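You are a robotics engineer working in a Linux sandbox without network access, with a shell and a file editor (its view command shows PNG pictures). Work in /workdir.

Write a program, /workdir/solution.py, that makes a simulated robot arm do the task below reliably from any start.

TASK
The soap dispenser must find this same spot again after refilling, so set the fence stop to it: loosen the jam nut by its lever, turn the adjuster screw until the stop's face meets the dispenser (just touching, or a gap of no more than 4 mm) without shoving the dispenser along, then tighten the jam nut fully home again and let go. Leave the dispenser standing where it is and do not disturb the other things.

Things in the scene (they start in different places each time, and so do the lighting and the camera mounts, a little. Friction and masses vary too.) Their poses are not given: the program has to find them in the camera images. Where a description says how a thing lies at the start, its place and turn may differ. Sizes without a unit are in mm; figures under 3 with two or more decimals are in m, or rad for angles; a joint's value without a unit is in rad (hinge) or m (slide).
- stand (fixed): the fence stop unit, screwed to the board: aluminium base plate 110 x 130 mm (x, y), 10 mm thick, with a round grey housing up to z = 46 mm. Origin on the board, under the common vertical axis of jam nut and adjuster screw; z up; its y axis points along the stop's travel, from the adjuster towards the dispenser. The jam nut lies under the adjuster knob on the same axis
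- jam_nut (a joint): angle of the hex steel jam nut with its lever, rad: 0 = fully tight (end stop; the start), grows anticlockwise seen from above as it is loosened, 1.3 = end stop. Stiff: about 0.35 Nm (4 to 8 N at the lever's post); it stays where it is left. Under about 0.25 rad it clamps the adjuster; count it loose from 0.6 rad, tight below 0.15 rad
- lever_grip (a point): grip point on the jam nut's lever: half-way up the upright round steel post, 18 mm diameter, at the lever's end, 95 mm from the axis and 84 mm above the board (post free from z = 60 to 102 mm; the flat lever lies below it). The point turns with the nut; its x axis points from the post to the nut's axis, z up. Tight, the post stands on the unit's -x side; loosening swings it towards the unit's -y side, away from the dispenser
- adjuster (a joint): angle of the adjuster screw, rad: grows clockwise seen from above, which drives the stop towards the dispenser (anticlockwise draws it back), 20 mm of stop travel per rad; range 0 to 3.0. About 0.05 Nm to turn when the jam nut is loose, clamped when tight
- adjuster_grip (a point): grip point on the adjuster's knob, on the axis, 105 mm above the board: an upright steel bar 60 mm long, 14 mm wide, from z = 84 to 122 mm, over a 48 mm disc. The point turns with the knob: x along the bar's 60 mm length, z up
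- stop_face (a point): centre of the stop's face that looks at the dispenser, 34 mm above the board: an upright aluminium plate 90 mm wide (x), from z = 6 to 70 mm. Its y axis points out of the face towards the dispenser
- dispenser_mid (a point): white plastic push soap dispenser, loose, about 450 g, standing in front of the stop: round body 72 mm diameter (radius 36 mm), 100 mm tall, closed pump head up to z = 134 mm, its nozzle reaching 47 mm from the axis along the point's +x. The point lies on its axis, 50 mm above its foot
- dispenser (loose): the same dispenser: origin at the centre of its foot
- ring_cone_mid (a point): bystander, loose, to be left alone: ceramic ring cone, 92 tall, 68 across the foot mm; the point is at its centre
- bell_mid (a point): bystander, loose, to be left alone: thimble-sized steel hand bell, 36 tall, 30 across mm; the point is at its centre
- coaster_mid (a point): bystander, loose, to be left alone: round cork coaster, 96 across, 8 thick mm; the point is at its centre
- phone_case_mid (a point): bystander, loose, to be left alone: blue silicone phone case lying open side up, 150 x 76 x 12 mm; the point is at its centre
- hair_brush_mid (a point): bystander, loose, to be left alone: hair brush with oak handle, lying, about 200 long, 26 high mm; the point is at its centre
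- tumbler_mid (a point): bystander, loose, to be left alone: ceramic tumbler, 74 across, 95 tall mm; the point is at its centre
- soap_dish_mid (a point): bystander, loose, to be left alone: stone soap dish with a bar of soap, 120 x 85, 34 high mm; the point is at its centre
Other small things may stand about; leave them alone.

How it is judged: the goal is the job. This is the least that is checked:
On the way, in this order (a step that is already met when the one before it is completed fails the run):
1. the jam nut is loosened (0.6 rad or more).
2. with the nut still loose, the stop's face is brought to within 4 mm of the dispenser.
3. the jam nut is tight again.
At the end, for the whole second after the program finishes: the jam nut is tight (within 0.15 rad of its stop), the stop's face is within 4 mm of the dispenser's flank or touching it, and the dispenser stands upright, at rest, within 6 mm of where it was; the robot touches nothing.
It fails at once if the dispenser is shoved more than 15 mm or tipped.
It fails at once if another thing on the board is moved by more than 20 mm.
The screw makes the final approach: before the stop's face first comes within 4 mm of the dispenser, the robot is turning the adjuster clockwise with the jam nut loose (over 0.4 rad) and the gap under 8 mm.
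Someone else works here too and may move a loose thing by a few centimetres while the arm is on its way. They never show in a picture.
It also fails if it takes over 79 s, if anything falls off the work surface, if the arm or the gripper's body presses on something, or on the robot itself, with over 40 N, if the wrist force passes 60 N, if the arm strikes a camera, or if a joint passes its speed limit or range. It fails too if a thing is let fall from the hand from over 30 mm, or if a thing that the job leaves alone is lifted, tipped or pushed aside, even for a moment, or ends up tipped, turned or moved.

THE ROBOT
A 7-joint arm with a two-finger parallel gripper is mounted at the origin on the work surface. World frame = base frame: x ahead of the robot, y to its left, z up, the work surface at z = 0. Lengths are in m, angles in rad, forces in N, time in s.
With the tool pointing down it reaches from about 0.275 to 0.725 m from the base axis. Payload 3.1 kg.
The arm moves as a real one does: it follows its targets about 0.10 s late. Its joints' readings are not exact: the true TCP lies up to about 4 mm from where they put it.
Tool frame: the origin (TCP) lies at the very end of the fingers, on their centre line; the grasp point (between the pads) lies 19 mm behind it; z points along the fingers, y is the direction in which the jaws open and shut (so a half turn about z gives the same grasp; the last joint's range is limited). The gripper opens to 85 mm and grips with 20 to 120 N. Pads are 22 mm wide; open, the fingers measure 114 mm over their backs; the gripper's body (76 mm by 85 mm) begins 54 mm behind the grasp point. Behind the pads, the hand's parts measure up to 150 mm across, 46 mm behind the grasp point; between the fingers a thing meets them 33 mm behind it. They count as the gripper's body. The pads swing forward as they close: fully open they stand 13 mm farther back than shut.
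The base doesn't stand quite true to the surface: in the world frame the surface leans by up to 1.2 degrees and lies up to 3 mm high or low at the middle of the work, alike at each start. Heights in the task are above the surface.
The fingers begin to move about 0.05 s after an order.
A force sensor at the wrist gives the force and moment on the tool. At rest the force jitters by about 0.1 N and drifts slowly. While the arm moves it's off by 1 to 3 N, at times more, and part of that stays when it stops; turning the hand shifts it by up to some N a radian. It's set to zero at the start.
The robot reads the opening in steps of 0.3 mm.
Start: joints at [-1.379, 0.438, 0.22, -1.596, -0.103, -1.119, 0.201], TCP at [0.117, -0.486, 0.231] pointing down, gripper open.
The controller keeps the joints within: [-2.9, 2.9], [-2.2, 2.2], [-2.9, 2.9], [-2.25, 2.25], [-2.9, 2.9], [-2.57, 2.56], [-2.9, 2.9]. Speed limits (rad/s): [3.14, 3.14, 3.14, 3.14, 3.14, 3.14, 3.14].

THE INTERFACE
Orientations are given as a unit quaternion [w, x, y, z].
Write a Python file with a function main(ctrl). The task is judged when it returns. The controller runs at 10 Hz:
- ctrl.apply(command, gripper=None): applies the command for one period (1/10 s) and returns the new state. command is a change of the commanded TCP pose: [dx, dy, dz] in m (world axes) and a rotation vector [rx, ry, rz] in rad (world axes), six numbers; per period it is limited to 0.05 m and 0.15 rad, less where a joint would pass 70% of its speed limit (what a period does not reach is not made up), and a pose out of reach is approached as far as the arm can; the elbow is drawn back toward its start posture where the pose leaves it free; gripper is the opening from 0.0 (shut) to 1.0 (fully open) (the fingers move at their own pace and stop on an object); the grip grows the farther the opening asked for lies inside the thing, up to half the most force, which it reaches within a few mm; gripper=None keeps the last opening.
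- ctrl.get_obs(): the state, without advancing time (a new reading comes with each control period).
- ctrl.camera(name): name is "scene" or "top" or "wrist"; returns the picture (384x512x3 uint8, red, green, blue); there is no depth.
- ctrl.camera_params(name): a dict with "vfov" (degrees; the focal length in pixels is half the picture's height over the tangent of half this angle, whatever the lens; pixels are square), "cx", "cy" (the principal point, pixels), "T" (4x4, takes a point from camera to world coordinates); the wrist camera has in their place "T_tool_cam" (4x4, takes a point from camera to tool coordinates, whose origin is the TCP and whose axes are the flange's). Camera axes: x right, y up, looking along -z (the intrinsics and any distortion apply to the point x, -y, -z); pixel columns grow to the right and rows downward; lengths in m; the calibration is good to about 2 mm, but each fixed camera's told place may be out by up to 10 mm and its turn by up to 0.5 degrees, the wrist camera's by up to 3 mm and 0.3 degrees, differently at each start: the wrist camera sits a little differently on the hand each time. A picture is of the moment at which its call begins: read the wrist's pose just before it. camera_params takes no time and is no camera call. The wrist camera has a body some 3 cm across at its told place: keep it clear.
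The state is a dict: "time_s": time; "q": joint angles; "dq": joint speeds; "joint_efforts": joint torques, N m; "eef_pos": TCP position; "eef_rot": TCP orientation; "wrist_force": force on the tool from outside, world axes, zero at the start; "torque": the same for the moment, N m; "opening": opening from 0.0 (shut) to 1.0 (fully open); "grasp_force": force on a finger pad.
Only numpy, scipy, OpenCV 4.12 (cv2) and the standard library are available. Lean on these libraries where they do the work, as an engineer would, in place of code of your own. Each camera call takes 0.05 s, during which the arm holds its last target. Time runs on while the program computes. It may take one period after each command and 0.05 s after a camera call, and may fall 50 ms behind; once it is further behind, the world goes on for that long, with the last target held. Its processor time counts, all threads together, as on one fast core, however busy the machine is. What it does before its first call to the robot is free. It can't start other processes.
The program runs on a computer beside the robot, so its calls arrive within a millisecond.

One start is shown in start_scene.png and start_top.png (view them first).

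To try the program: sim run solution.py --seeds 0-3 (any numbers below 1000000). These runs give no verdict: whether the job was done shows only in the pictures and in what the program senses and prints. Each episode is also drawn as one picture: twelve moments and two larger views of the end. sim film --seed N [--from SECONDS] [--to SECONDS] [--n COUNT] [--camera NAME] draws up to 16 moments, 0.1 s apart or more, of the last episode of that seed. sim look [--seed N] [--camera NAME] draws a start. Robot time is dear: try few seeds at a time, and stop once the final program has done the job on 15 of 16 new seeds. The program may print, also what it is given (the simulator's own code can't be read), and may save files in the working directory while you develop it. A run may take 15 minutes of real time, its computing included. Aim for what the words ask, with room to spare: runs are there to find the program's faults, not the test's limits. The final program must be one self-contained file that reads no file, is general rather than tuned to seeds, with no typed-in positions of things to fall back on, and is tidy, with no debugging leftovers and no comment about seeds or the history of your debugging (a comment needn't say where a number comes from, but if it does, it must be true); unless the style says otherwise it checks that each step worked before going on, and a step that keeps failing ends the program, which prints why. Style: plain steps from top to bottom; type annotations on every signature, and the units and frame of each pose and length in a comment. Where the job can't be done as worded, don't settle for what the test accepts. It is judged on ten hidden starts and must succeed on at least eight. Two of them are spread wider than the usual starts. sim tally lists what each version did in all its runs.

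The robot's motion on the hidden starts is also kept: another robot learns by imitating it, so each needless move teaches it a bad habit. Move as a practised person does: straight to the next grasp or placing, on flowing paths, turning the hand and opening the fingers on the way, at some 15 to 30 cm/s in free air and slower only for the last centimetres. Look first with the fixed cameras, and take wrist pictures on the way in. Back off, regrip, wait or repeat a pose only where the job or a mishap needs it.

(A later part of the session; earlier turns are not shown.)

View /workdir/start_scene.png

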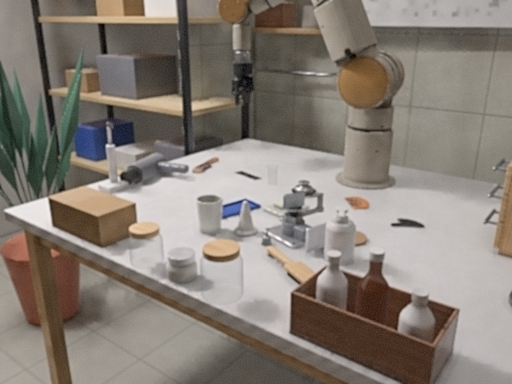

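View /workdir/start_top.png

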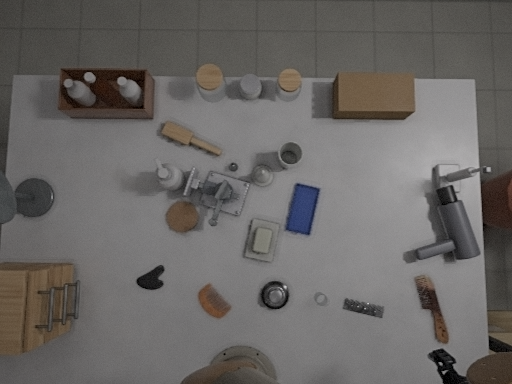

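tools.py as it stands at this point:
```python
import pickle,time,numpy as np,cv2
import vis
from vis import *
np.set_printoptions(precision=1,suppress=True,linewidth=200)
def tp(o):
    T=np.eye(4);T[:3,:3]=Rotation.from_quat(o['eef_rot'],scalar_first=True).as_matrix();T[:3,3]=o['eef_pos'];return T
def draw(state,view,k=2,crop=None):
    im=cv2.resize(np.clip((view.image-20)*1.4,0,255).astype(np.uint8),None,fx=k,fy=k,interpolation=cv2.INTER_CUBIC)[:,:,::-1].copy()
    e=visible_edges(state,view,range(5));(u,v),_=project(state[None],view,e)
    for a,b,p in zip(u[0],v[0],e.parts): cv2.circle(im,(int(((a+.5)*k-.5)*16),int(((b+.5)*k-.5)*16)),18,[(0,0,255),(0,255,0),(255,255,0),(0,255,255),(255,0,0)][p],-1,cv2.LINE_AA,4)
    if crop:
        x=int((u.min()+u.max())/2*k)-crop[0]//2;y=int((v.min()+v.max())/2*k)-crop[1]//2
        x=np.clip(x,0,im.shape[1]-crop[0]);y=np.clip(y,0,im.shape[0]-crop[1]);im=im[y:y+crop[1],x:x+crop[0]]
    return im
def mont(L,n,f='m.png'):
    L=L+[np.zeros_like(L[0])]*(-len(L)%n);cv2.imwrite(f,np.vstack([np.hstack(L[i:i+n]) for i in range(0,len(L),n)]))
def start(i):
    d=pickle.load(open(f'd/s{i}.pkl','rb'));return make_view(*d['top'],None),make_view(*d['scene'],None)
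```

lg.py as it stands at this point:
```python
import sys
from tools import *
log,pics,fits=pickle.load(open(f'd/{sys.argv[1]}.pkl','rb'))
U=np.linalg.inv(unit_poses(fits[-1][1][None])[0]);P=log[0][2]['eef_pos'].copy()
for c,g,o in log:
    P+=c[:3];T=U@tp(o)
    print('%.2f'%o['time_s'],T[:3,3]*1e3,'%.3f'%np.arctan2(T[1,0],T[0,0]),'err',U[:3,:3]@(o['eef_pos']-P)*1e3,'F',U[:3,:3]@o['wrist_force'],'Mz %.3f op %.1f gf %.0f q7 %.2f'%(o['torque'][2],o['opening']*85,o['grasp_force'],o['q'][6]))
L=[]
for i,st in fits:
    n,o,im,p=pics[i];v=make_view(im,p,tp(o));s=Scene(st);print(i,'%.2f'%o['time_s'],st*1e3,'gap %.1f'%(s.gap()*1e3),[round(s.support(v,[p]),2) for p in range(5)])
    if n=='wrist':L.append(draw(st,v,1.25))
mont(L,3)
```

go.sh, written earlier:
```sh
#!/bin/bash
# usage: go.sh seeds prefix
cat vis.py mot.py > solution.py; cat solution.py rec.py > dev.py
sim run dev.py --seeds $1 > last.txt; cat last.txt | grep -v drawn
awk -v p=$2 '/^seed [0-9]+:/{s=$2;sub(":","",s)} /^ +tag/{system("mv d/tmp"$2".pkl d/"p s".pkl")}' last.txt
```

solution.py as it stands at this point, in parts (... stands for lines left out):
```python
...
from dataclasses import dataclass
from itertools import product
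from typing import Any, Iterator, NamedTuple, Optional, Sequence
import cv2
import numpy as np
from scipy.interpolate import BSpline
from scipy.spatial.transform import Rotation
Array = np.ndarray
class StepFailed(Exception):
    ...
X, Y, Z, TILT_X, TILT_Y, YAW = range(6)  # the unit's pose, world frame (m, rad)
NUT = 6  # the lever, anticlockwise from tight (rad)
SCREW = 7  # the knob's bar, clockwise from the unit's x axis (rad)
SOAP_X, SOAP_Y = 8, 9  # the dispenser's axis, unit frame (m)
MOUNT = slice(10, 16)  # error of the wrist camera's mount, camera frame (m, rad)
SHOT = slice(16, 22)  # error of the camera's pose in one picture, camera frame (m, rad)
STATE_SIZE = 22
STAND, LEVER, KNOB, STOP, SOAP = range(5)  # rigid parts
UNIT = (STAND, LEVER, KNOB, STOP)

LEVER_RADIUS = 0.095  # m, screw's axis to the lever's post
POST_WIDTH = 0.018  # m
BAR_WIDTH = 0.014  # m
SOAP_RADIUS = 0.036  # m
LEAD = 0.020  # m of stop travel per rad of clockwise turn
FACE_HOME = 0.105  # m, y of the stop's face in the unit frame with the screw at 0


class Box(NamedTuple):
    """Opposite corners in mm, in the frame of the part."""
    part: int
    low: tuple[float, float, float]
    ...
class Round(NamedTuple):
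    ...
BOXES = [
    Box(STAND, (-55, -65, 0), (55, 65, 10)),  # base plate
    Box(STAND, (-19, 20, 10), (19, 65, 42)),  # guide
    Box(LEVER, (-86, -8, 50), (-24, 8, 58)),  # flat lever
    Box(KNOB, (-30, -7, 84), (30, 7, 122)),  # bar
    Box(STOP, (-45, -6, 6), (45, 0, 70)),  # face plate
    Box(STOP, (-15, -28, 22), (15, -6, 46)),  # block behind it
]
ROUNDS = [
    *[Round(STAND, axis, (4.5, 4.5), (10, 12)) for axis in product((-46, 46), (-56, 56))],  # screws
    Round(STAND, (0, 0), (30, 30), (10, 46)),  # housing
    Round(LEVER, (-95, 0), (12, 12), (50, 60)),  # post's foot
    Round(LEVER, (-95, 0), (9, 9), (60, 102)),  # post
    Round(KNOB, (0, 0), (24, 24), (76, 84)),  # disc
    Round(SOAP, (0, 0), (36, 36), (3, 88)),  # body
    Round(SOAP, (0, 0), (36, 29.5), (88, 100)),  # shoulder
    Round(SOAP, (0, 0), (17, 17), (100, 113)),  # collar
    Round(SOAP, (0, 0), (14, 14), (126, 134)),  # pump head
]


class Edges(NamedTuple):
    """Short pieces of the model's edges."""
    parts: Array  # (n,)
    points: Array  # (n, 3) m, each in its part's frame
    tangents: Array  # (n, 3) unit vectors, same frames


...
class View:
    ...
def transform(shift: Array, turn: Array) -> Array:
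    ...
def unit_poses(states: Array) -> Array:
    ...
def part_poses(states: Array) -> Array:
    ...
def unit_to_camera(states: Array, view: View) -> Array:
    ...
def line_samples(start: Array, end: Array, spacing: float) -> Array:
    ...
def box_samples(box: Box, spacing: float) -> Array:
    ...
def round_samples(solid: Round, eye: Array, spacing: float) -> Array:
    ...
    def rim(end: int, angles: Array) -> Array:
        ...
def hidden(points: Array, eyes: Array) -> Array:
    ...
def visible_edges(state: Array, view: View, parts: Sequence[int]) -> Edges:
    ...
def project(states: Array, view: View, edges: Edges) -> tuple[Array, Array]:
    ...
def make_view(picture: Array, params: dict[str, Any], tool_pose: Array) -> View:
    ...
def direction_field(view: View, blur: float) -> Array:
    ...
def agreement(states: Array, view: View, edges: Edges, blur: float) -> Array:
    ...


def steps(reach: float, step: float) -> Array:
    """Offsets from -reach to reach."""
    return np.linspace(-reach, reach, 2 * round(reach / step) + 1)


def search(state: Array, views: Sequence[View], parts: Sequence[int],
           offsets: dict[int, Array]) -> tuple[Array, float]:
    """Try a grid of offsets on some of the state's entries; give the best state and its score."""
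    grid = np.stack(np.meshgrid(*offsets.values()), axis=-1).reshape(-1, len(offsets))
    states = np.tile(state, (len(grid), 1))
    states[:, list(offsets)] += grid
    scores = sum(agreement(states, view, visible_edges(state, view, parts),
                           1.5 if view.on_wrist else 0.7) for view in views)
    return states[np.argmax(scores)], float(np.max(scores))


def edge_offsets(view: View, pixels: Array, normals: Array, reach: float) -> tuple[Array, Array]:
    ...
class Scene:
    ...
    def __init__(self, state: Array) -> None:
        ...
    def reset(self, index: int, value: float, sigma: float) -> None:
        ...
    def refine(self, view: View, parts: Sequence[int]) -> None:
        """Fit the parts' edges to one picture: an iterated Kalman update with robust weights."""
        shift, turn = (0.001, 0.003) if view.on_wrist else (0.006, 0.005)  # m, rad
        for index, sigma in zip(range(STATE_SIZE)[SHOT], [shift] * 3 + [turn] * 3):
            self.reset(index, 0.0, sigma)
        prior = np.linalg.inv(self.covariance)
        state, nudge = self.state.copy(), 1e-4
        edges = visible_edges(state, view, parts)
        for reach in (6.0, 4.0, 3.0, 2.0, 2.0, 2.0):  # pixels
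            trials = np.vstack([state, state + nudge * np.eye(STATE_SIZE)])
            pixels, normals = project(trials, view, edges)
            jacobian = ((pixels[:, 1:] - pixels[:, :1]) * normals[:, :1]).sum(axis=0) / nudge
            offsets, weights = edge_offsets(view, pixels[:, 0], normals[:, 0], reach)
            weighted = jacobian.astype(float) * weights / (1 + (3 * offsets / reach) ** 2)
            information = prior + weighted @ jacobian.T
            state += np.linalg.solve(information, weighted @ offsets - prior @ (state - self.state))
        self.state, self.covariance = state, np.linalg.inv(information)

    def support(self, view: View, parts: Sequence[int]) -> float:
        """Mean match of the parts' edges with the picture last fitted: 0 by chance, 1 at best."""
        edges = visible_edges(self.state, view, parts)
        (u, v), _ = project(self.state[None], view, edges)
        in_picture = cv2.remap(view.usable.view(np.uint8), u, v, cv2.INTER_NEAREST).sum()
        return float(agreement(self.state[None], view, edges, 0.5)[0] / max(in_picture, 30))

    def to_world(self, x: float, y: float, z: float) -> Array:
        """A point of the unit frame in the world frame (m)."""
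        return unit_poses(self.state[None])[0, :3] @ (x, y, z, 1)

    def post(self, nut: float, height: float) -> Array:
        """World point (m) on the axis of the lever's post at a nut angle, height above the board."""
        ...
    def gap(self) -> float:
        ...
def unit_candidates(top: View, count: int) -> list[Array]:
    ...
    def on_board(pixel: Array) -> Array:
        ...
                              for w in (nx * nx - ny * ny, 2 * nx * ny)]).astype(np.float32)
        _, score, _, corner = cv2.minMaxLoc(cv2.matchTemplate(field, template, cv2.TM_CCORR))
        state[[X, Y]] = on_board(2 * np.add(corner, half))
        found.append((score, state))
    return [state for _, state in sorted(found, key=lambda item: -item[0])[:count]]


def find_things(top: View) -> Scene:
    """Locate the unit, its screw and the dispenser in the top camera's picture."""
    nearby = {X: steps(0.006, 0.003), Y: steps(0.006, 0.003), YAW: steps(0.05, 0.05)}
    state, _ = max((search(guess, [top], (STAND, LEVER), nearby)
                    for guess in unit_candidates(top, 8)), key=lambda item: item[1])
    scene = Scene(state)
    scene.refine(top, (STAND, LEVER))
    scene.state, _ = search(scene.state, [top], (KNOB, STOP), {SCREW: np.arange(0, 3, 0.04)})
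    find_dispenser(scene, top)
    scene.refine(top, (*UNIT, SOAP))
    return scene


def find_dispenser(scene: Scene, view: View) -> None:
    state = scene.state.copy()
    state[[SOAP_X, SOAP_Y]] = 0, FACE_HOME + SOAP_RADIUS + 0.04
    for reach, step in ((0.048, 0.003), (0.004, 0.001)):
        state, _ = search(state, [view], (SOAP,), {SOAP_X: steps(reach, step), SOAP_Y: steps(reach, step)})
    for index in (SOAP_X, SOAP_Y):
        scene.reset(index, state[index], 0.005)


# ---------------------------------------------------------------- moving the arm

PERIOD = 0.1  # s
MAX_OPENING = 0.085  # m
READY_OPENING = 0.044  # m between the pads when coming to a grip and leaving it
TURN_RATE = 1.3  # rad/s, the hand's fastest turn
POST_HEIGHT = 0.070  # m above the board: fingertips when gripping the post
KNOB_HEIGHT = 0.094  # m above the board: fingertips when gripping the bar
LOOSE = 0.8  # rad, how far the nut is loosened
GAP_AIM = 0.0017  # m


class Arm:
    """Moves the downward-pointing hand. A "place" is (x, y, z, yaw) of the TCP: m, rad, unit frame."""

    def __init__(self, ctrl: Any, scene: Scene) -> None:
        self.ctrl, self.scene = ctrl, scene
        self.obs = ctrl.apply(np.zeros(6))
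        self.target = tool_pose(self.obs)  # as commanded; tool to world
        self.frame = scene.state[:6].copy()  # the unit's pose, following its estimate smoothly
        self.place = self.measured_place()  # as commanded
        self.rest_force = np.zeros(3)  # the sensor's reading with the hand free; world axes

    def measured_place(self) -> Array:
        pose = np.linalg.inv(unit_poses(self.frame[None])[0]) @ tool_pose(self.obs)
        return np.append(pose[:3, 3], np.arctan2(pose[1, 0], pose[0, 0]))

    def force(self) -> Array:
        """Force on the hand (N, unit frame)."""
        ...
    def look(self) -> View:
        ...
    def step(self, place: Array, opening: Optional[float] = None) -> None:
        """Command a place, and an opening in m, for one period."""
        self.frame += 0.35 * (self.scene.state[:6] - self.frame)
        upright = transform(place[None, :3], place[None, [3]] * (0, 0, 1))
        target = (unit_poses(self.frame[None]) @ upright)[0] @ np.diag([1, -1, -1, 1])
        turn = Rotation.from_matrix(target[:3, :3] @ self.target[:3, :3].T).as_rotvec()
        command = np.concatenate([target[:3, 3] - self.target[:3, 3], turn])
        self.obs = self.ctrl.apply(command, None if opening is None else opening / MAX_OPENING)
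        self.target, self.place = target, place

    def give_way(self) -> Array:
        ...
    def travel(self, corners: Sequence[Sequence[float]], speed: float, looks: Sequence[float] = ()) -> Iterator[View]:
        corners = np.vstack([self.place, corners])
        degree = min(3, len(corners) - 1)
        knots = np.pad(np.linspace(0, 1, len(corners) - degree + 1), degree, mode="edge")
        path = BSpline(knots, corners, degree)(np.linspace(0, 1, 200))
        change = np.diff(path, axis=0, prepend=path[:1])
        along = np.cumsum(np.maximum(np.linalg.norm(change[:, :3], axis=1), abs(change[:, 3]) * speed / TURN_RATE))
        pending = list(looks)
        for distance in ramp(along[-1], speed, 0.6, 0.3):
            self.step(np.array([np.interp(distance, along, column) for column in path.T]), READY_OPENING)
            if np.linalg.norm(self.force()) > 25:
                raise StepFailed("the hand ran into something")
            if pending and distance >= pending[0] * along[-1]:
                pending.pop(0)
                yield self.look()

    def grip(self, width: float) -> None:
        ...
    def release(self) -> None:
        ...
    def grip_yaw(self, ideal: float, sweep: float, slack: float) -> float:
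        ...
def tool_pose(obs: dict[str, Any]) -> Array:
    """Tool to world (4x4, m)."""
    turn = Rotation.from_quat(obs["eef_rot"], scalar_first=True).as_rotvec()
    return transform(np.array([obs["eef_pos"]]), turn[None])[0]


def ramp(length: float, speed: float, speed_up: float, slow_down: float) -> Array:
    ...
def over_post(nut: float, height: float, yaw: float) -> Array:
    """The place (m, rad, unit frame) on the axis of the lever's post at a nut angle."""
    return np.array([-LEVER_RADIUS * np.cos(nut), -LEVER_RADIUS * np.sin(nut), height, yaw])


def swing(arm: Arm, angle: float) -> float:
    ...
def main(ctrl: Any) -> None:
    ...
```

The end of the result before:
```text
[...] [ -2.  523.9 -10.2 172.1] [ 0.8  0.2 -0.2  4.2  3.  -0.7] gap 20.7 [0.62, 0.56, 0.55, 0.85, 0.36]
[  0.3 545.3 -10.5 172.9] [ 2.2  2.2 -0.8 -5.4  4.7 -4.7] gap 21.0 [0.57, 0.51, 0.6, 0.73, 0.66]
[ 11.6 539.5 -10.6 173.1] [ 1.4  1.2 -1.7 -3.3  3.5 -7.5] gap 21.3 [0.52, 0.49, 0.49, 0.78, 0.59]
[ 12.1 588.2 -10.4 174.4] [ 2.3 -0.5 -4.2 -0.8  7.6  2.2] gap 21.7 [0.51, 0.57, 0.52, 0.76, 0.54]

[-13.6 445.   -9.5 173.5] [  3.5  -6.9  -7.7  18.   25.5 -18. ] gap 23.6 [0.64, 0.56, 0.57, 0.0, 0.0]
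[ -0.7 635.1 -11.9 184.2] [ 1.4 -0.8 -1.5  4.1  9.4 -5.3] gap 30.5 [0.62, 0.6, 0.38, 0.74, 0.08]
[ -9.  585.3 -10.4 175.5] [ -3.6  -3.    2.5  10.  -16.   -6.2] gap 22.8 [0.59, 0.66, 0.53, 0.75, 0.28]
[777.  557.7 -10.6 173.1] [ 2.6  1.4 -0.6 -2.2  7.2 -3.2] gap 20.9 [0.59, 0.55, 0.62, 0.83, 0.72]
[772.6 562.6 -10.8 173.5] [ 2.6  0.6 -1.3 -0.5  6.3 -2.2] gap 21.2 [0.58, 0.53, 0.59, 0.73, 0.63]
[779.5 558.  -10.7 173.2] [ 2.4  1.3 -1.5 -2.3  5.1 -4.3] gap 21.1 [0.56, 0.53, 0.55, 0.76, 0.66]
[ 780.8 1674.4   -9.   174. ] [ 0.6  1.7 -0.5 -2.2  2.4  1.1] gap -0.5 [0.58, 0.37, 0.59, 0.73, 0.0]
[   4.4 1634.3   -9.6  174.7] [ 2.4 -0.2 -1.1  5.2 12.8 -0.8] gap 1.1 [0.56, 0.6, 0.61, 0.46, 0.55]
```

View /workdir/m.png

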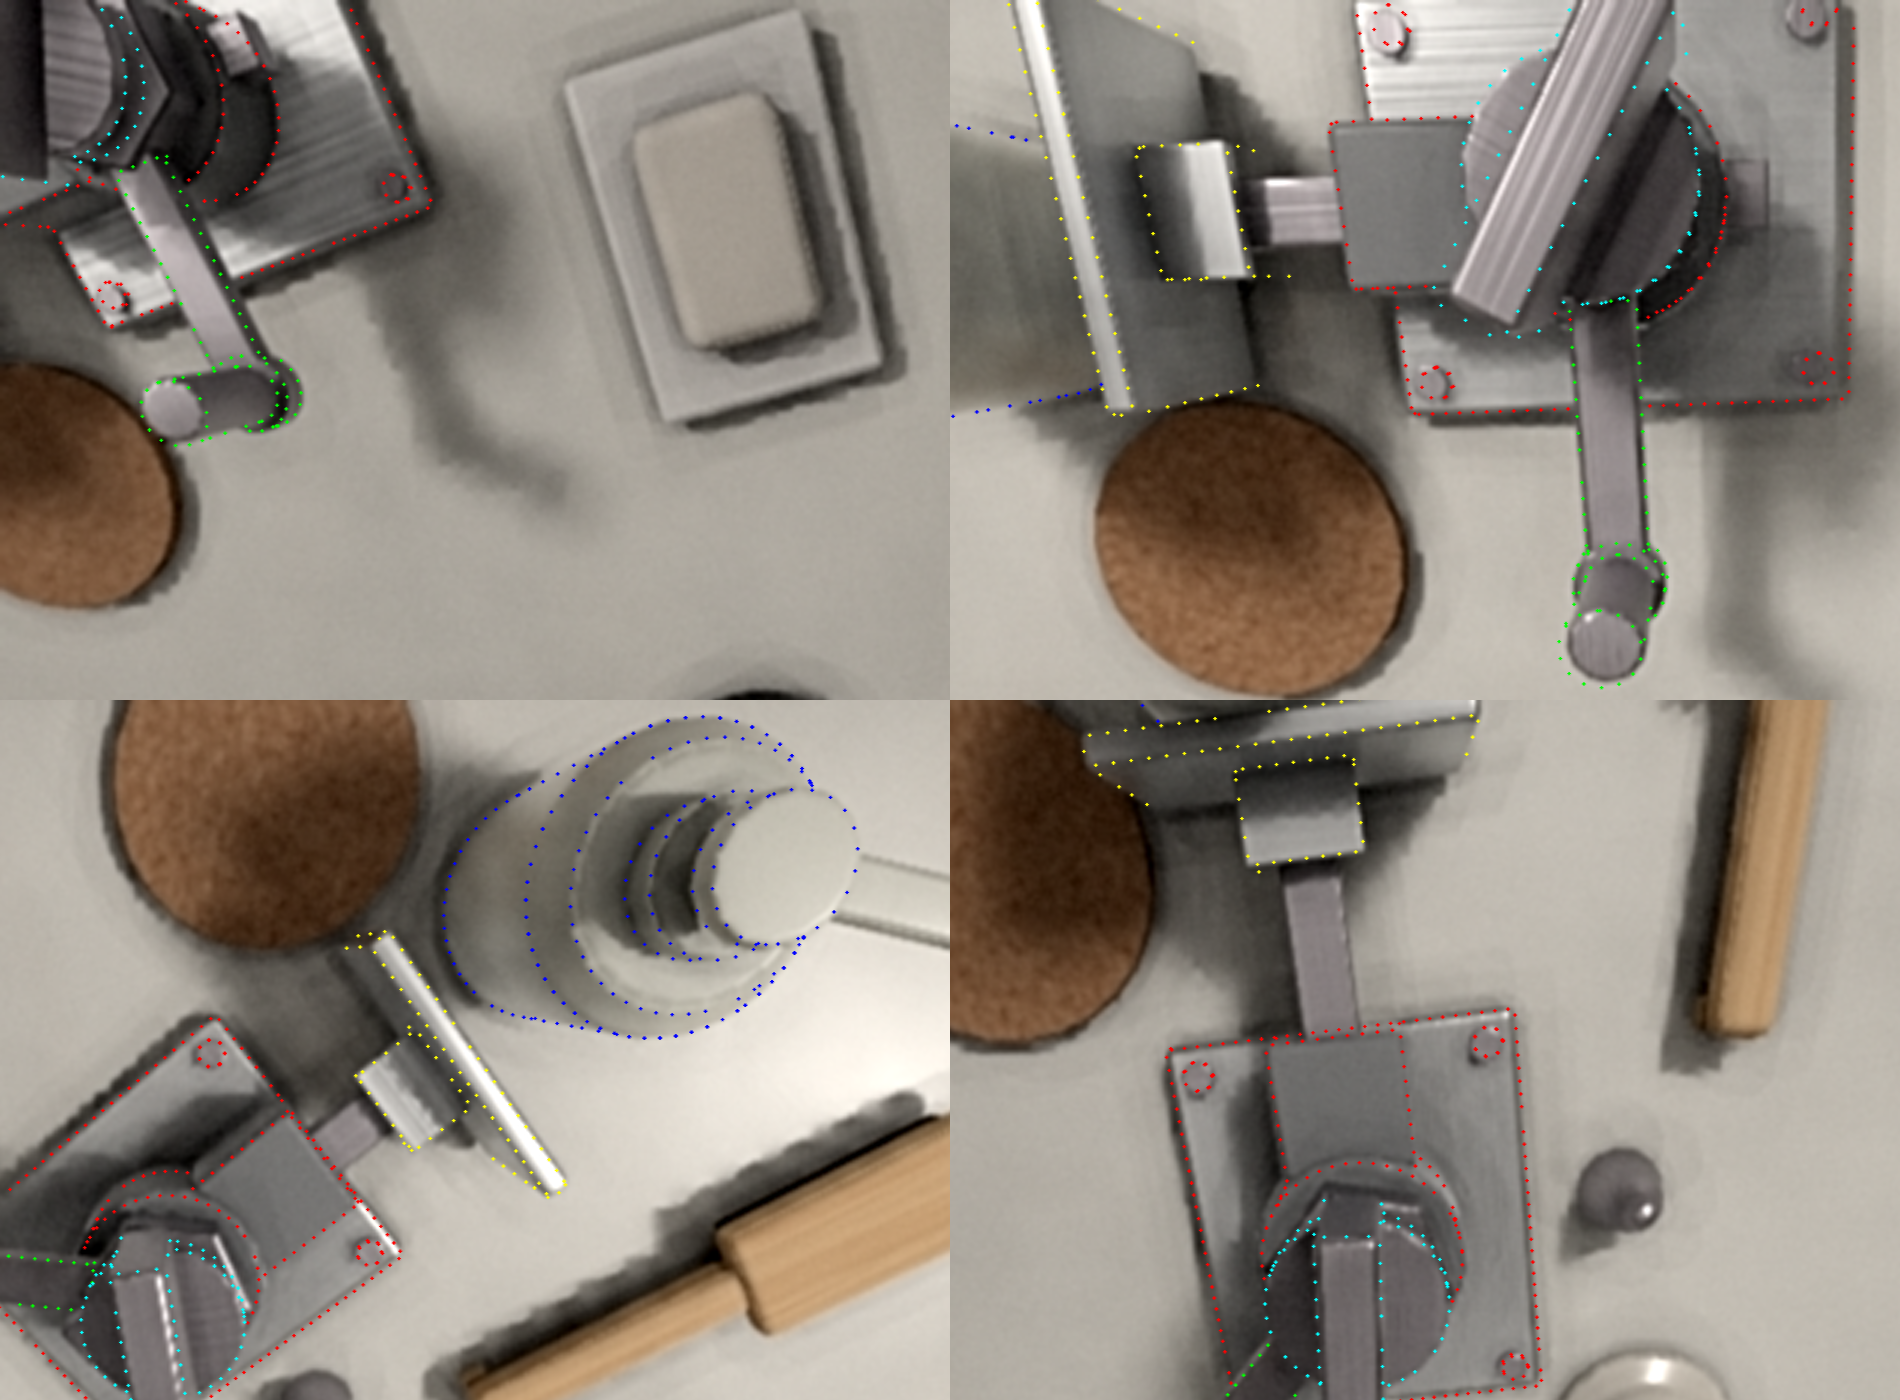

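```bash
cd /workdir; cat > cal.py <<'E'
import sys
from tools import *
from scipy.linalg import block_diag
D=dict(px=54.6,py=64.6,pz=10,gx=19,gy=65,gz=42,lw=7.5,lz=58,bx=29.5,bw=6.3,bz=122,sx=45,sb=-6,sf=0,sz=70,cx=15,cy=-27,cz=48,scx=45.5,scy=55.5,scr=4.5,scz=12,hr=30,hz=46,fr=12,fz=60,pr=8.7,ppz=102,dr=24,dz=84,R=36,z0=3,z1=88,r2=29.5,z2=100,r3=17,z3=113,r4=14,z4=126,z5=134)
known=dict(pz=.3,bz=.3,sz=.3,hz=.5,ppz=.3,dz=.5,z2=.5,z5=.5,R=.1,px=.3,py=.3,sx=.3)
K=list(D);d0=np.array([D[k] for k in K],float);d=d0+.013
def setm(d):
    g=type('o',(),dict(zip(K,d)))
    vis.BOXES[:]=[Box(STAND,(-g.px,-g.py,0),(g.px,g.py,g.pz)),Box(STAND,(-g.gx,20,10),(g.gx,g.gy,g.gz)),Box(LEVER,(-86,-g.lw,50),(-24,g.lw,g.lz)),Box(KNOB,(-g.bx,-g.bw,84),(g.bx,g.bw,g.bz)),Box(STOP,(-g.sx,g.sb,6),(g.sx,g.sf,g.sz)),Box(STOP,(-g.cx,g.cy,30),(g.cx,g.sb,g.cz))]
    vis.ROUNDS[:]=[*[Round(STAND,a,(g.scr,g.scr),(10,g.scz)) for a in product((-g.scx,g.scx),(-g.scy,g.scy))],Round(STAND,(0,0),(g.hr,g.hr),(10,g.hz)),Round(LEVER,(-95,0),(g.fr,g.fr),(50,g.fz)),Round(LEVER,(-95,0),(g.pr,g.pr),(g.fz,g.ppz)),Round(KNOB,(0,0),(g.dr,g.dr),(78,g.dz)),Round(SOAP,(0,0),(g.R,g.R),(g.z0,g.z1)),Round(SOAP,(0,0),(g.R,g.r2),(g.z1,g.z2)),Round(SOAP,(0,0),(g.r3,g.r3),(g.z2,g.z3)),Round(SOAP,(0,0),(g.r4,g.r4),(g.z4,g.z5))]
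views=[];idx={};x=[];sig=[];mean=[]
def var(key,val,s,m=None):
    if key not in idx: idx[key]=len(x);x.append(val);sig.append(s);mean.append(val if m is None else m)
    return idx[key]
for k,a,b in zip(K,d,d0): var(k,a,known.get(k,3),b)
def add(run,j,st,v):
    nut=0 if st[NUT]<.3 else 1;late=st[SCREW]>1
    I=[var((run,i),st[i],1) for i in range(6)]+[var((run,'nut',nut,late),st[NUT],*((.002,0) if not nut and not late else (1,))),var((run,'screw',late,nut if late else 0),st[SCREW],1),var((run,'sx',late),st[8],.01),var((run,'sy',late),st[9],.01)]
    I+=[var((run,i),st[i],.002 if i<13 else .004,0) for i in range(10,16)]+[var(('v',run,j,i),st[i],.0007 if i<19 else .002,0) for i in range(16,22)]
    views.append((np.array(I),v))
for j,(st,v,_) in enumerate(pickle.load(open('d/V3.pkl','rb'))):
    st=np.delete(st,8);st[7]*=-1;st[8:10]=-.010,.1733;add('w3',j,st,v)
for run in sys.argv[1:]:
    log,pics,fits=pickle.load(open(f'd/{run}.pkl','rb'))
    for i,st in dict(fits).items():
        n,o,im,p=pics[i]
        if n=='wrist': add(run,i,st,make_view(im,p,tp(o)))
x=np.array(x);sig=np.array(sig);mean=np.array(mean);n=len(K)
for reach in (4,4,3,3,3,2,2,2,2,2,2,2):
    H=np.diag(1/sig**2);b=-(x-mean)/sig**2;cost=[]
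    for I,v in views:
        st=x[I];setm(x[:n]);e=visible_edges(st,v,range(5));px,nr=project(np.vstack([st,st+1e-4*np.eye(22)]),v,e)
        J=((px[:,1:]-px[:,:1])*nr[:,:1]).sum(0)/1e-4;Jd=[]
        for k in range(n):
            setm(x[:n]+1e-8*np.eye(n)[k]);e2=visible_edges(st,v,range(5))
            if len(e2.parts)!=len(e.parts): Jd.append(J[0]*0);continue
            p2,_=project(st[None],v,e._replace(points=e.points+(e2.points-e.points)*1e7));Jd.append(((p2[:,0]-px[:,0])*nr[:,0]).sum(0)*10)
        J=np.vstack([Jd,J]).astype(float);r,w=edge_offsets(v,px[:,0],nr[:,0],float(reach));cost.append((w/(1+(1.5*r)**2)).sum()/w.sum());w=w/(1+(3*r/reach)**2);A=np.r_[np.arange(n),I]
        H[np.ix_(A,A)]+=J*w@J.T;b[A]+=J*w@r
    x+=np.linalg.solve(H,b);print(round(np.mean(cost),3),end=' ')
print('\n',{k:round(float(x[i]),1) for i,k in enumerate(K)})
for run in ['w3']+sys.argv[1:]: print(run,{k[1:]:round(float(x[i])*1e3,1) for k,i in idx.items() if k[0]==run})
print(np.array([x[I[16:]] for I,v in views]).std(0)*1e3)
E
time OPENBLAS_NUM_THREADS=1 python3 cal.py a3
```

```text
0.487 0.545 0.598 0.618 0.627 0.656 0.662 0.669 0.675 0.679 0.681 0.681 
 {'px': 53.8, 'py': 63.8, 'pz': 9.7, 'gx': 18.5, 'gy': 64.7, 'gz': 42.5, 'lw': 8.3, 'lz': 58.0, 'bx': 29.3, 'bw': 5.8, 'bz': 122.0, 'sx': 44.7, 'sb': -6.8, 'sf': -1.5, 'sz': 70.3, 'cx': 15.1, 'cy': -28.9, 'cz': 48.2, 'scx': 45.6, 'scy': 55.2, 'scr': 5.4, 'scz': 12.6, 'hr': 31.0, 'hz': 45.1, 'fr': 11.9, 'fz': 61.1, 'pr': 8.6, 'ppz': 102.0, 'dr': 23.7, 'dz': 83.7, 'R': 35.7, 'z0': 6.2, 'z1': 88.0, 'r2': 28.8, 'z2': 99.9, 'r3': 16.1, 'z3': 112.2, 'r4': 13.8, 'z4': 125.5, 'z5': 134.0}
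w3 {(0,): 562.7, (1,): 18.3, (2,): -1.5, (3,): -11.0, (4,): 3.8, (5,): 72.5, ('nut', 0, np.False_): -0.3, ('screw', np.False_, 0): 550.2, ('sx', np.False_): -10.0, ('sy', np.False_): 171.1, (10,): 0.2, (11,): 0.0, (12,): -0.0, (13,): -4.2, (14,): 2.2, (15,): -1.6}
a3 {(0,): 562.7, (1,): 17.8, (2,): -0.1, (3,): -16.4, (4,): -2.6, (5,): 69.3, ('nut', 0, np.False_): 0.5, ('screw', np.False_, 0): 541.2, ('sx', np.False_): -10.2, ('sy', np.False_): 170.8, (10,): 0.8, (11,): -1.2, (12,): -0.5, (13,): 1.4, (14,): 3.2, (15,): 1.0, ('nut', 1, np.False_): 775.0, ('nut', 1, np.True_): 769.0, ('screw', np.True_, 1): 1674.4, ('sx', np.True_): -9.5, ('sy', np.True_): 173.6, ('nut', 0, np.True_): -1.1, ('screw', np.True_, 0): 1674.9}
[0.3 0.2 0.3 0.9 1.  0.5]

real	0m37.392s
user	0m37.267s
sys	0m0.071s
```

```bash
cd /workdir; python3 - <<'E'
s=open('vis.py').read()
def rep(a,b):
    global s
    assert a in s,a
    s=s.replace(a,b)
a=s.index('BOXES = [');b=s.index('class Edges')
s=s[:a]+'''# Sizes are those of the edges as pictures show them: bevels put some about 1 mm inside the part.
BOXES = [
    Box(STAND, (-54, -64, 0), (54, 64, 10)),  # base plate
    Box(STAND, (-18.5, 20, 10), (18.5, 65, 42.5)),  # guide
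    Box(LEVER, (-86, -8.3, 50), (-24, 8.3, 58)),  # flat lever
    Box(KNOB, (-29.3, -5.9, 84), (29.3, 5.9, 122)),  # bar
    Box(STOP, (-44.7, -6, 6), (44.7, -0.6, 70)),  # face plate
    Box(STOP, (-15, -28, 30), (15, -6, 48)),  # block behind it
]
ROUNDS = [
    *[Round(STAND, at, (5.4, 5.4), (10, 12.6)) for at in product((-45.7, 45.7), (-55.4, 55.4))],
    Round(STAND, (0, 0), (31, 31), (10, 45.5)),  # housing
    Round(LEVER, (-95, 0), (12, 12), (50, 61)),  # post's foot
    Round(LEVER, (-95, 0), (8.6, 8.6), (61, 102)),  # post
    Round(KNOB, (0, 0), (23.7, 23.7), (78, 84)),  # disc
    Round(SOAP, (0, 0), (35.8, 35.8), (6, 88)),  # body
    Round(SOAP, (0, 0), (35.8, 28.8), (88, 100)),  # shoulder
    Round(SOAP, (0, 0), (16, 16), (100, 112)),  # collar
    Round(SOAP, (0, 0), (13.8, 13.8), (125.5, 134)),  # pump head
]


'''+s[b:]
rep('FACE_HOME = 0.105','FACE_HOME = 0.1043')
rep('''def search(state: Array, views: Sequence[View], parts''','''def search(state: Array, view: View, parts''')
rep('''    scores = sum(agreement(states, view, visible_edges(state, view, parts),
                           1.5 if view.on_wrist else 0.7) for view in views)
''','''    blur = 1.5 if view.on_wrist else 0.7  # pixels
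    scores = agreement(states, view, visible_edges(state, view, parts), blur)
''')
rep("weighted = jacobian.astype(float) * weights / (1 + (3 * offsets / reach) ** 2)","weighted = jacobian.astype(float) * weights / (1 + (3 * offsets / reach) ** 2) / 2")
s=s[:s.index('def find_things')]+'''def find_things(top: View) -> Scene:
    """Locate the unit, its screw and the dispenser in the top camera's picture."""
    nearby = {X: steps(0.006, 0.003), Y: steps(0.006, 0.003), YAW: steps(0.05, 0.05)}
    state, _ = max((search(guess, top, (STAND, LEVER), nearby)
                    for guess in unit_candidates(top, 8)), key=lambda item: item[1])
    scene = Scene(state)
    scene.refine(top, (STAND, LEVER))
    scene.state, _ = search(scene.state, top, (KNOB, STOP), {SCREW: np.arange(0, SCREW_END, 0.04)})
    find_dispenser(scene, top)
    if scene.support(top, UNIT) < 0.18:
        raise StepFailed("the fence unit is not to be seen from above")
    return scene


def find_dispenser(scene: Scene, view: View) -> None:
    """Search all the room in front of the stop, in a picture to which the unit has been fitted."""
    state = scene.state.copy()
    state[[SOAP_X, SOAP_Y]] = 0, FACE_HOME + LEAD * SCREW_END / 2 + SOAP_RADIUS
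    for offsets in (steps(0.048, 0.003), steps(0.004, 0.001)):
        state, _ = search(state, view, (SOAP,), {SOAP_X: offsets, SOAP_Y: offsets})
    for index in (SOAP_X, SOAP_Y):
        scene.reset(index, state[index], 0.005)
    scene.refine(view, (*UNIT, SOAP))


def lock_on(scene: Scene, view: View) -> None:
    """Fit the unit to a wrist picture when its place is known only to a centimetre or two."""
    scene.state[SHOT] = 0
    offsets = steps(0.027, 0.003)
    scene.state, _ = search(scene.state, view, UNIT, {X: offsets, Y: offsets})
    scene.refine(view, (STAND, LEVER))
    scene.reset(SCREW, 0.0, 0.1)
    scene.state, _ = search(scene.state, view, (KNOB, STOP), {SCREW: np.arange(0, SCREW_END, 0.02)})
    scene.refine(view, UNIT)


def dispenser_stayed(scene: Scene, side: View) -> bool:
    """False if a fixed camera's picture clearly shows the dispenser away from its known place."""
    state = scene.state.copy()
    state[SHOT] = 0
    offsets = steps(0.024, 0.002)  # m, across the line of sight: the camera's own error
    state, _ = search(state, side, UNIT, {SHOT.start: offsets, SHOT.start + 1: offsets})
    here, anywhere = (search(state, side, (SOAP,), {SOAP_X: offsets, SOAP_Y: offsets})[1]
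                      for offsets in (steps(0.004, 0.002), steps(0.045, 0.003)))
    return here > 0.6 * anywhere
'''
rep("LEAD = ","SCREW_END = 3.0  # rad\nLEAD = ")
open('vis.py','w').write(s)
E
cat > mot.py <<'E'


# ---------------------------------------------------------------- moving the arm

PERIOD = 0.1  # s
START_TCP = (0.117, -0.486, 0.231)  # m, world frame: where the TCP is commanded to at the start
MAX_OPENING = 0.085  # m
READY_OPENING = 0.044  # m between the pads when coming to a grip and leaving it
TURN_RATE = 1.3  # rad/s, the hand's fastest turn
LAST_JOINT_RANGE = 2.78  # rad either way, a margin included


def tool_pose(obs: dict[str, Any]) -> Array:
    """Tool to world (4x4, m)."""
    turn = Rotation.from_quat(obs["eef_rot"], scalar_first=True).as_rotvec()
    return transform(np.array([obs["eef_pos"]]), turn[None])[0]


def pointing_down(place: Array) -> Array:
    """The tool's pose (4x4, m) at (x, y, z, yaw), in the frame those are given in."""
    return transform(place[None, :3], place[None, [3]] * (0, 0, 1))[0] @ np.diag([1, -1, -1, 1])


def heading(vector: Array) -> float:
    """Angle (rad) of a vector about z, from the x axis."""
    return float(np.arctan2(vector[1], vector[0]))


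def ramp(length: float, speed: float, speed_up: float, slow_down: float) -> Array:
    """Distance covered after each period on a trapezoidal speed profile (m or rad, and s)."""
    along = length * (1 - np.cos(np.linspace(0, np.pi, 100))) / 2
    speeds = np.sqrt(2 * np.minimum(speed_up * along, slow_down * along[::-1])).clip(1e-6, speed)
    times = np.append(0, np.cumsum(2 * np.diff(along) / (speeds[1:] + speeds[:-1])))
    return np.interp(np.linspace(0, times[-1], int(times[-1] / PERIOD) + 2)[1:], times, along)


class Arm:
    """Moves the downward-pointing hand. A place is the TCP's (x, y, z, yaw): m, rad, unit frame."""

    def __init__(self, ctrl: Any, scene: Scene) -> None:
        self.ctrl, self.scene = ctrl, scene
        self.obs = self.free_obs = ctrl.get_obs()  # the latest reading; one with the hand free
        self.frame = scene.state[:6].copy()  # the unit's pose, following its estimate smoothly
        start_yaw = heading(tool_pose(self.obs)[:, 0])
        self.target = pointing_down(np.append(START_TCP, start_yaw))  # tool to world, commanded
        in_unit = np.linalg.solve(self.unit_to_world(), self.target)
        self.place = np.append(in_unit[:3, 3], heading(in_unit[:, 0]))  # commanded

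    def unit_to_world(self) -> Array:
        """The frame in which places are commanded (4x4, m)."""
        return unit_poses(self.frame[None])[0]

    def position(self) -> Array:
        """Where the joints' readings put the TCP (m, unit frame)."""
        return np.linalg.solve(self.unit_to_world(), tool_pose(self.obs))[:3, 3]

    def load(self, name: str) -> Array:
        """The "wrist_force" (N) or "torque" (N m) on the hand from outside, unit frame."""
        return self.unit_to_world()[:3, :3].T @ (self.obs[name] - self.free_obs[name])

    def step(self, place: Array, opening: Optional[float] = None) -> None:
        """Command a place, and an opening in m, for one period."""
        self.frame += 0.35 * (self.scene.state[:6] - self.frame)
        target = self.unit_to_world() @ pointing_down(place)
        turn = Rotation.from_matrix(target[:3, :3] @ self.target[:3, :3].T).as_rotvec()
        command = np.concatenate([target[:3, 3] - self.target[:3, 3], turn])
        self.obs = self.ctrl.apply(command, None if opening is None else opening / MAX_OPENING)
        self.target, self.place = target, place

    def travel(self, corners: Sequence[Array], speed: float,
               looks: Sequence[float]) -> Iterator[View]:
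        """Go to the last of some places, rounding the others, at a speed in m/s.

        Yields a wrist picture, without stopping, at each share of the way listed in looks.
        """
        points = np.vstack([self.place, *corners])
        degree = min(3, len(corners))
        knots = np.pad(np.linspace(0, 1, len(points) - degree + 1), degree, mode="edge")
        path = BSpline(knots, points, degree)(np.linspace(0, 1, 200))
        change = np.diff(path, axis=0, prepend=path[:1])
        along = np.cumsum(np.maximum(np.linalg.norm(change[:, :3], axis=1),
                                     abs(change[:, 3]) * speed / TURN_RATE))
        pending = list(looks)
        for distance in ramp(along[-1], speed, 0.6, 0.3):
            self.step(np.array([np.interp(distance, along, row) for row in path.T]), READY_OPENING)
            if np.linalg.norm(self.load("wrist_force")) > 20 and distance > 0.02:
                raise StepFailed("the hand ran into something")
            if pending and distance >= pending[0] * along[-1]:
                pending.pop(0)
                yield look(self.ctrl, "wrist")

    def relief(self) -> Array:
        """A small change of place that gives way to the force on the hand."""
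        force = self.load("wrist_force")
        gains = (6e-5, 6e-5, 1.2e-5)  # m per N: the arm is far stiffer up and down
        return np.append((gains * (force - force.clip(-2, 2))).clip(-0.001, 0.001), 0)

    def holds(self, width: float) -> bool:
        """Whether the pads press on something of about this width (m)."""
        return self.obs["grasp_force"] > 8 and abs(self.obs["opening"] * MAX_OPENING - width) < 0.005

    def grip(self, width: float, name: str) -> None:
        """Close the fingers on a thing of a known width (m)."""
        self.free_obs = self.obs
        for _ in range(12):
            self.step(self.place + self.relief(), width - 0.005)
            if self.holds(width):
                return
        raise StepFailed(f"the fingers did not close on {name}")

    def release(self) -> None:
        """Open the fingers until they are clear; they open the rest on the way."""
        for _ in range(10):
            self.step(self.place, READY_OPENING)
            if self.obs["opening"] * MAX_OPENING > POST_WIDTH + 0.003:
                return

    def usable_yaw(self, choices: Array, sweep: float) -> float:
        """The first of some yaws (rad, unit frame) from which the hand can turn on by sweep."""
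        last_joint = (self.obs["q"][6] - (choices - self.place[3])
                      + heading(self.frame) - heading(self.obs["eef_pos"]))
        excess = np.maximum(abs(last_joint), abs(last_joint - sweep)) - LAST_JOINT_RANGE
        return float(choices[np.argmin(excess.clip(min=0))])


def look(ctrl: Any, camera: str) -> View:
    """Take a picture."""
    pose = tool_pose(ctrl.get_obs())
    return make_view(ctrl.camera(camera), ctrl.camera_params(camera), pose)


# ---------------------------------------------------------------- the job

POST_HEIGHT = 0.070  # m above the board: fingertips when gripping the lever's post
KNOB_HEIGHT = 0.094  # m above the board: fingertips when gripping the knob's bar
CLEAR_HEIGHT = 0.170  # m above the board: fingertips well over the knob and the dispenser
LOOSE = 0.82  # rad, how far the lever is swung
GAP_AIM = 0.0018  # m, the middle of what is allowed, less a little
GAP_RANGE = (-0.001, 0.0033)  # m, measured gaps that count as set
HOME_TORQUE = 1.3  # N m about the screw's axis: well over the nut's running friction
TRIES = 3


def over_post(nut: float, height: float, yaw: float) -> Array:
    """The place (m, rad, unit frame) on the axis of the lever's post at a nut angle."""
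    return np.array([-LEVER_RADIUS * np.cos(nut), -LEVER_RADIUS * np.sin(nut), height, yaw])


def above(place: Array, height: float) -> Array:
    """The same place at another height (m above the board)."""
    return np.array([place[0], place[1], height, place[3]])


def post_yaw(arm: Arm, nut: float, sweep: float, slack: float) -> float:
    """The nearest usable yaw (rad, unit frame) with the jaws across the lever to within slack."""
    choices = (nut + np.pi * np.arange(-2, 3)[:, None] + np.linspace(-slack, slack, 11)).ravel()
    return arm.usable_yaw(choices[np.argsort(abs(choices - arm.place[3]))], sweep)


def swing_lever(arm: Arm, angles: Array, torque_limit: float) -> bool:
    """Carry the gripped post round the screw by one angle (rad) a period, then let go.

    Returns whether the swing ended early on meeting torque_limit (N m).
    """
    resisted = False
    for angle in angles:
        x, y, z = Rotation.from_rotvec([0, 0, angle]).apply(arm.place[:3])
        forward = np.array([-y, x, 0, 0]) / np.hypot(x, y)
        relief = arm.relief()
        arm.step((x, y, z, arm.place[3] + angle) + relief - (relief @ forward) * forward)
        torque = arm.load("torque") + np.cross(arm.position(), arm.load("wrist_force"))
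        resisted = bool(-np.sign(angle) * torque[2] > torque_limit)
        if resisted or not arm.holds(POST_WIDTH):
            break
    arm.scene.reset(NUT, heading(-arm.position()), 0.05)
    if not arm.holds(POST_WIDTH):
        raise StepFailed("the lever's post slipped from the fingers")
    arm.release()
    return resisted


def loosen_nut(arm: Arm, scene: Scene) -> None:
    """Go to the lever's post, fitting the unit on the way in, and swing it loose."""
    nut = scene.state[NUT]
    yaw = post_yaw(arm, nut, LOOSE + 0.2, 0.0)
    way = [over_post(nut, height, yaw) for height in (0.25, 0.19, POST_HEIGHT)]
    for number, view in enumerate(arm.travel(way, 0.28, (0.77, 0.85, 0.92))):
        if number == 0:
            lock_on(scene, view)
        else:
            scene.refine(view, UNIT)
        if scene.support(view, UNIT) < 0.3:
            raise StepFailed("the wrist camera does not find the fence unit")
    arm.grip(POST_WIDTH, "the lever's post")
    swing_lever(arm, np.diff(ramp(LOOSE - nut, 1.0, 2.5, 2.5), prepend=0), 2 * HOME_TORQUE)
    if not is_loose(scene):
        raise StepFailed("the jam nut did not come loose")


def set_stop(arm: Arm, scene: Scene) -> None:
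    """Go to the knob, measuring the gap on the way in, and turn the screw by just that much."""
    screw = scene.state[SCREW]
    # A half turn from the bar's own angle comes first: it puts the camera on the dispenser's side.
    yaw = arm.usable_yaw(np.pi * np.array([1, -1, 0, 2]) - screw, (GAP_AIM - scene.gap()) / LEAD)
    knob = np.array([0, 0, KNOB_HEIGHT, yaw])
    crest = np.array([-0.01, 0.08 - 0.05 * np.sin(yaw), 0.26, yaw])  # brings the gap into view
    way = [above(arm.place, 0.14), crest, above(knob, CLEAR_HEIGHT), knob]
    for number, view in enumerate(arm.travel(way, 0.22, (0.62, 0.69, 0.76))):
        if number == 0:
            scene.reset(SCREW, screw, 0.05)
            scene.refine(view, UNIT)
            find_dispenser(scene, view)  # afresh: someone may have moved it
        else:
            scene.refine(view, (*UNIT, SOAP))
    if not is_loose(scene):
        raise StepFailed("the jam nut did not stay loose")
    if scene.support(view, (SOAP,)) < 0.25:
        scene.forget_dispenser()
        raise StepFailed("the dispenser is not to be seen in front of the stop")
    goal = scene.state[SCREW] + (scene.gap() - GAP_AIM) / LEAD
    if goal > SCREW_END + 0.07:
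        raise StepFailed("the dispenser stands beyond the stop's travel")

    arm.grip(BAR_WIDTH, "the adjuster's knob")  # the jaws square the bar to the hand's yaw
    last_joint = arm.obs["q"][6]
    turn = np.clip(min(goal, SCREW_END) - screw,
                   -LAST_JOINT_RANGE - last_joint, LAST_JOINT_RANGE - last_joint)
    for angle in np.sign(turn) * np.diff(ramp(abs(turn), 1.0, 2.5, 1.0), prepend=0):
        arm.step(arm.place + arm.relief() - (0, 0, 0, angle))
        scene.reset(SCREW, screw + yaw - arm.place[3], 0.05)
        if abs(arm.load("torque")[2]) > 1.0 or not arm.holds(BAR_WIDTH):
            raise StepFailed("the adjuster does not turn freely")
    arm.release()


def tighten_nut(arm: Arm, scene: Scene) -> None:
    """Go back to the post, checking the gap on the way, and swing it until the nut is home."""
    nut = scene.state[NUT]
    yaw = post_yaw(arm, nut, -nut - 0.2, 0.5)
    way = [above(arm.place, 0.15), above(arm.place, 0.19),
           *(over_post(nut, height, yaw) for height in (CLEAR_HEIGHT, 0.12, POST_HEIGHT))]
    for view in arm.travel(way, 0.22, (0.3,)):
        scene.refine(view, UNIT)
        if not is_set(scene):
            raise StepFailed(f"the gap measures {1000 * scene.gap():.1f} mm")
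        if not dispenser_stayed(scene, look(arm.ctrl, "scene")):
            scene.forget_dispenser()
            raise StepFailed("the dispenser has moved since it was measured")
    arm.grip(POST_WIDTH, "the lever's post")
    creep = 0.015  # rad a period, kept up until the end stop is felt
    angles = np.append(np.diff(ramp(abs(nut), 1.0, 2.5, 1.5), prepend=0), np.zeros(12))
    if not swing_lever(arm, -angles.clip(min=creep), HOME_TORQUE):
        raise StepFailed("the jam nut's end stop was not felt")


def withdraw(arm: Arm, scene: Scene) -> None:
    """Lift the open hand clear, looking at how the unit was left."""
    for view in arm.travel([above(arm.place, max(arm.place[2], CLEAR_HEIGHT))], 0.22, (0.99,)):
        scene.refine(view, UNIT)


def is_loose(scene: Scene) -> bool:
    """Whether the jam nut is loose, with a margin."""
    return bool(scene.state[NUT] > 0.66)


def is_set(scene: Scene) -> bool:
    """Whether the gap has been measured closely and is as it should be."""
    return scene.gap_sigma() < 0.002 and GAP_RANGE[0] < scene.gap() < GAP_RANGE[1]


def main(ctrl: Any) -> None:
    """Do the job; after a mishap, lift the hand and take up the steps that are still to do."""
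    try:
        scene = find_things(look(ctrl, "top"))
    except StepFailed as reason:
        print(f"Gave up: {reason}.")
        return
    scene.forget_dispenser()  # seen from so far, its place serves only to plan the grip
    arm = Arm(ctrl, scene)
    for tries_left in reversed(range(TRIES)):
        try:
            if not is_set(scene):
                if not is_loose(scene):
                    loosen_nut(arm, scene)
                set_stop(arm, scene)
            tighten_nut(arm, scene)
            withdraw(arm, scene)
            if scene.state[NUT] > 0.08:
                raise StepFailed("the jam nut is not fully home")
            print(f"Done: gap {1000 * scene.gap():.1f} mm, jam nut at {scene.state[NUT]:.2f} rad.")
            return
        except StepFailed as reason:
            print(f"{'Trying again' if tries_left else 'Gave up'}: {reason}.")
            arm.release()
            withdraw(arm, scene)
E
python3 - <<'E'
s=open('vis.py').read()
a=s.index('    def to_world');b=s.index('    def gap(')
s=s[:a]+'''    def forget_dispenser(self) -> None:
        """Keep the dispenser's place as no more than a guess."""
        for index in (SOAP_X, SOAP_Y):
            self.reset(index, self.state[index], 0.03)

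    def knows_dispenser(self) -> bool:
        """Whether the dispenser's place along the stop's travel is known to 2 mm."""
        return bool(self.covariance[SOAP_Y, SOAP_Y] < 0.002 ** 2)

'''+s[b:]
open('vis.py','w').write(s)
E
sed -i 's/scene.gap_sigma() < 0.002/scene.knows_dispenser()/' mot.py
sed -i 's/cat solution.py rec.py > dev.py/cat solution.py $3 rec.py > dev.py/' go.sh
cat > audit.py <<'E'

_w=withdraw
def withdraw(arm,scene):
    _w(arm,scene);print('soap',scene.state[8:10]*1e3,'screw',scene.state[SCREW],'gap',scene.gap()*1e3)
    for p in ([-.06,.125,.2,0],[-.01,.03,.2,2.4]):
        for v in arm.travel([above(arm.place,.21),np.array(p)],.3,(.999,)):
            scene.refine(v,UNIT);find_dispenser(scene,v);print('audit soap',scene.state[8:10]*1e3,'gap',scene.gap()*1e3)
E
(cat audit.py; echo "GAP_AIM=-0.003;GAP_RANGE=(-.01,.01)") > push.py
./go.sh 0-2 b push.py; python3 lg.py b1 | cut -c1-230
```

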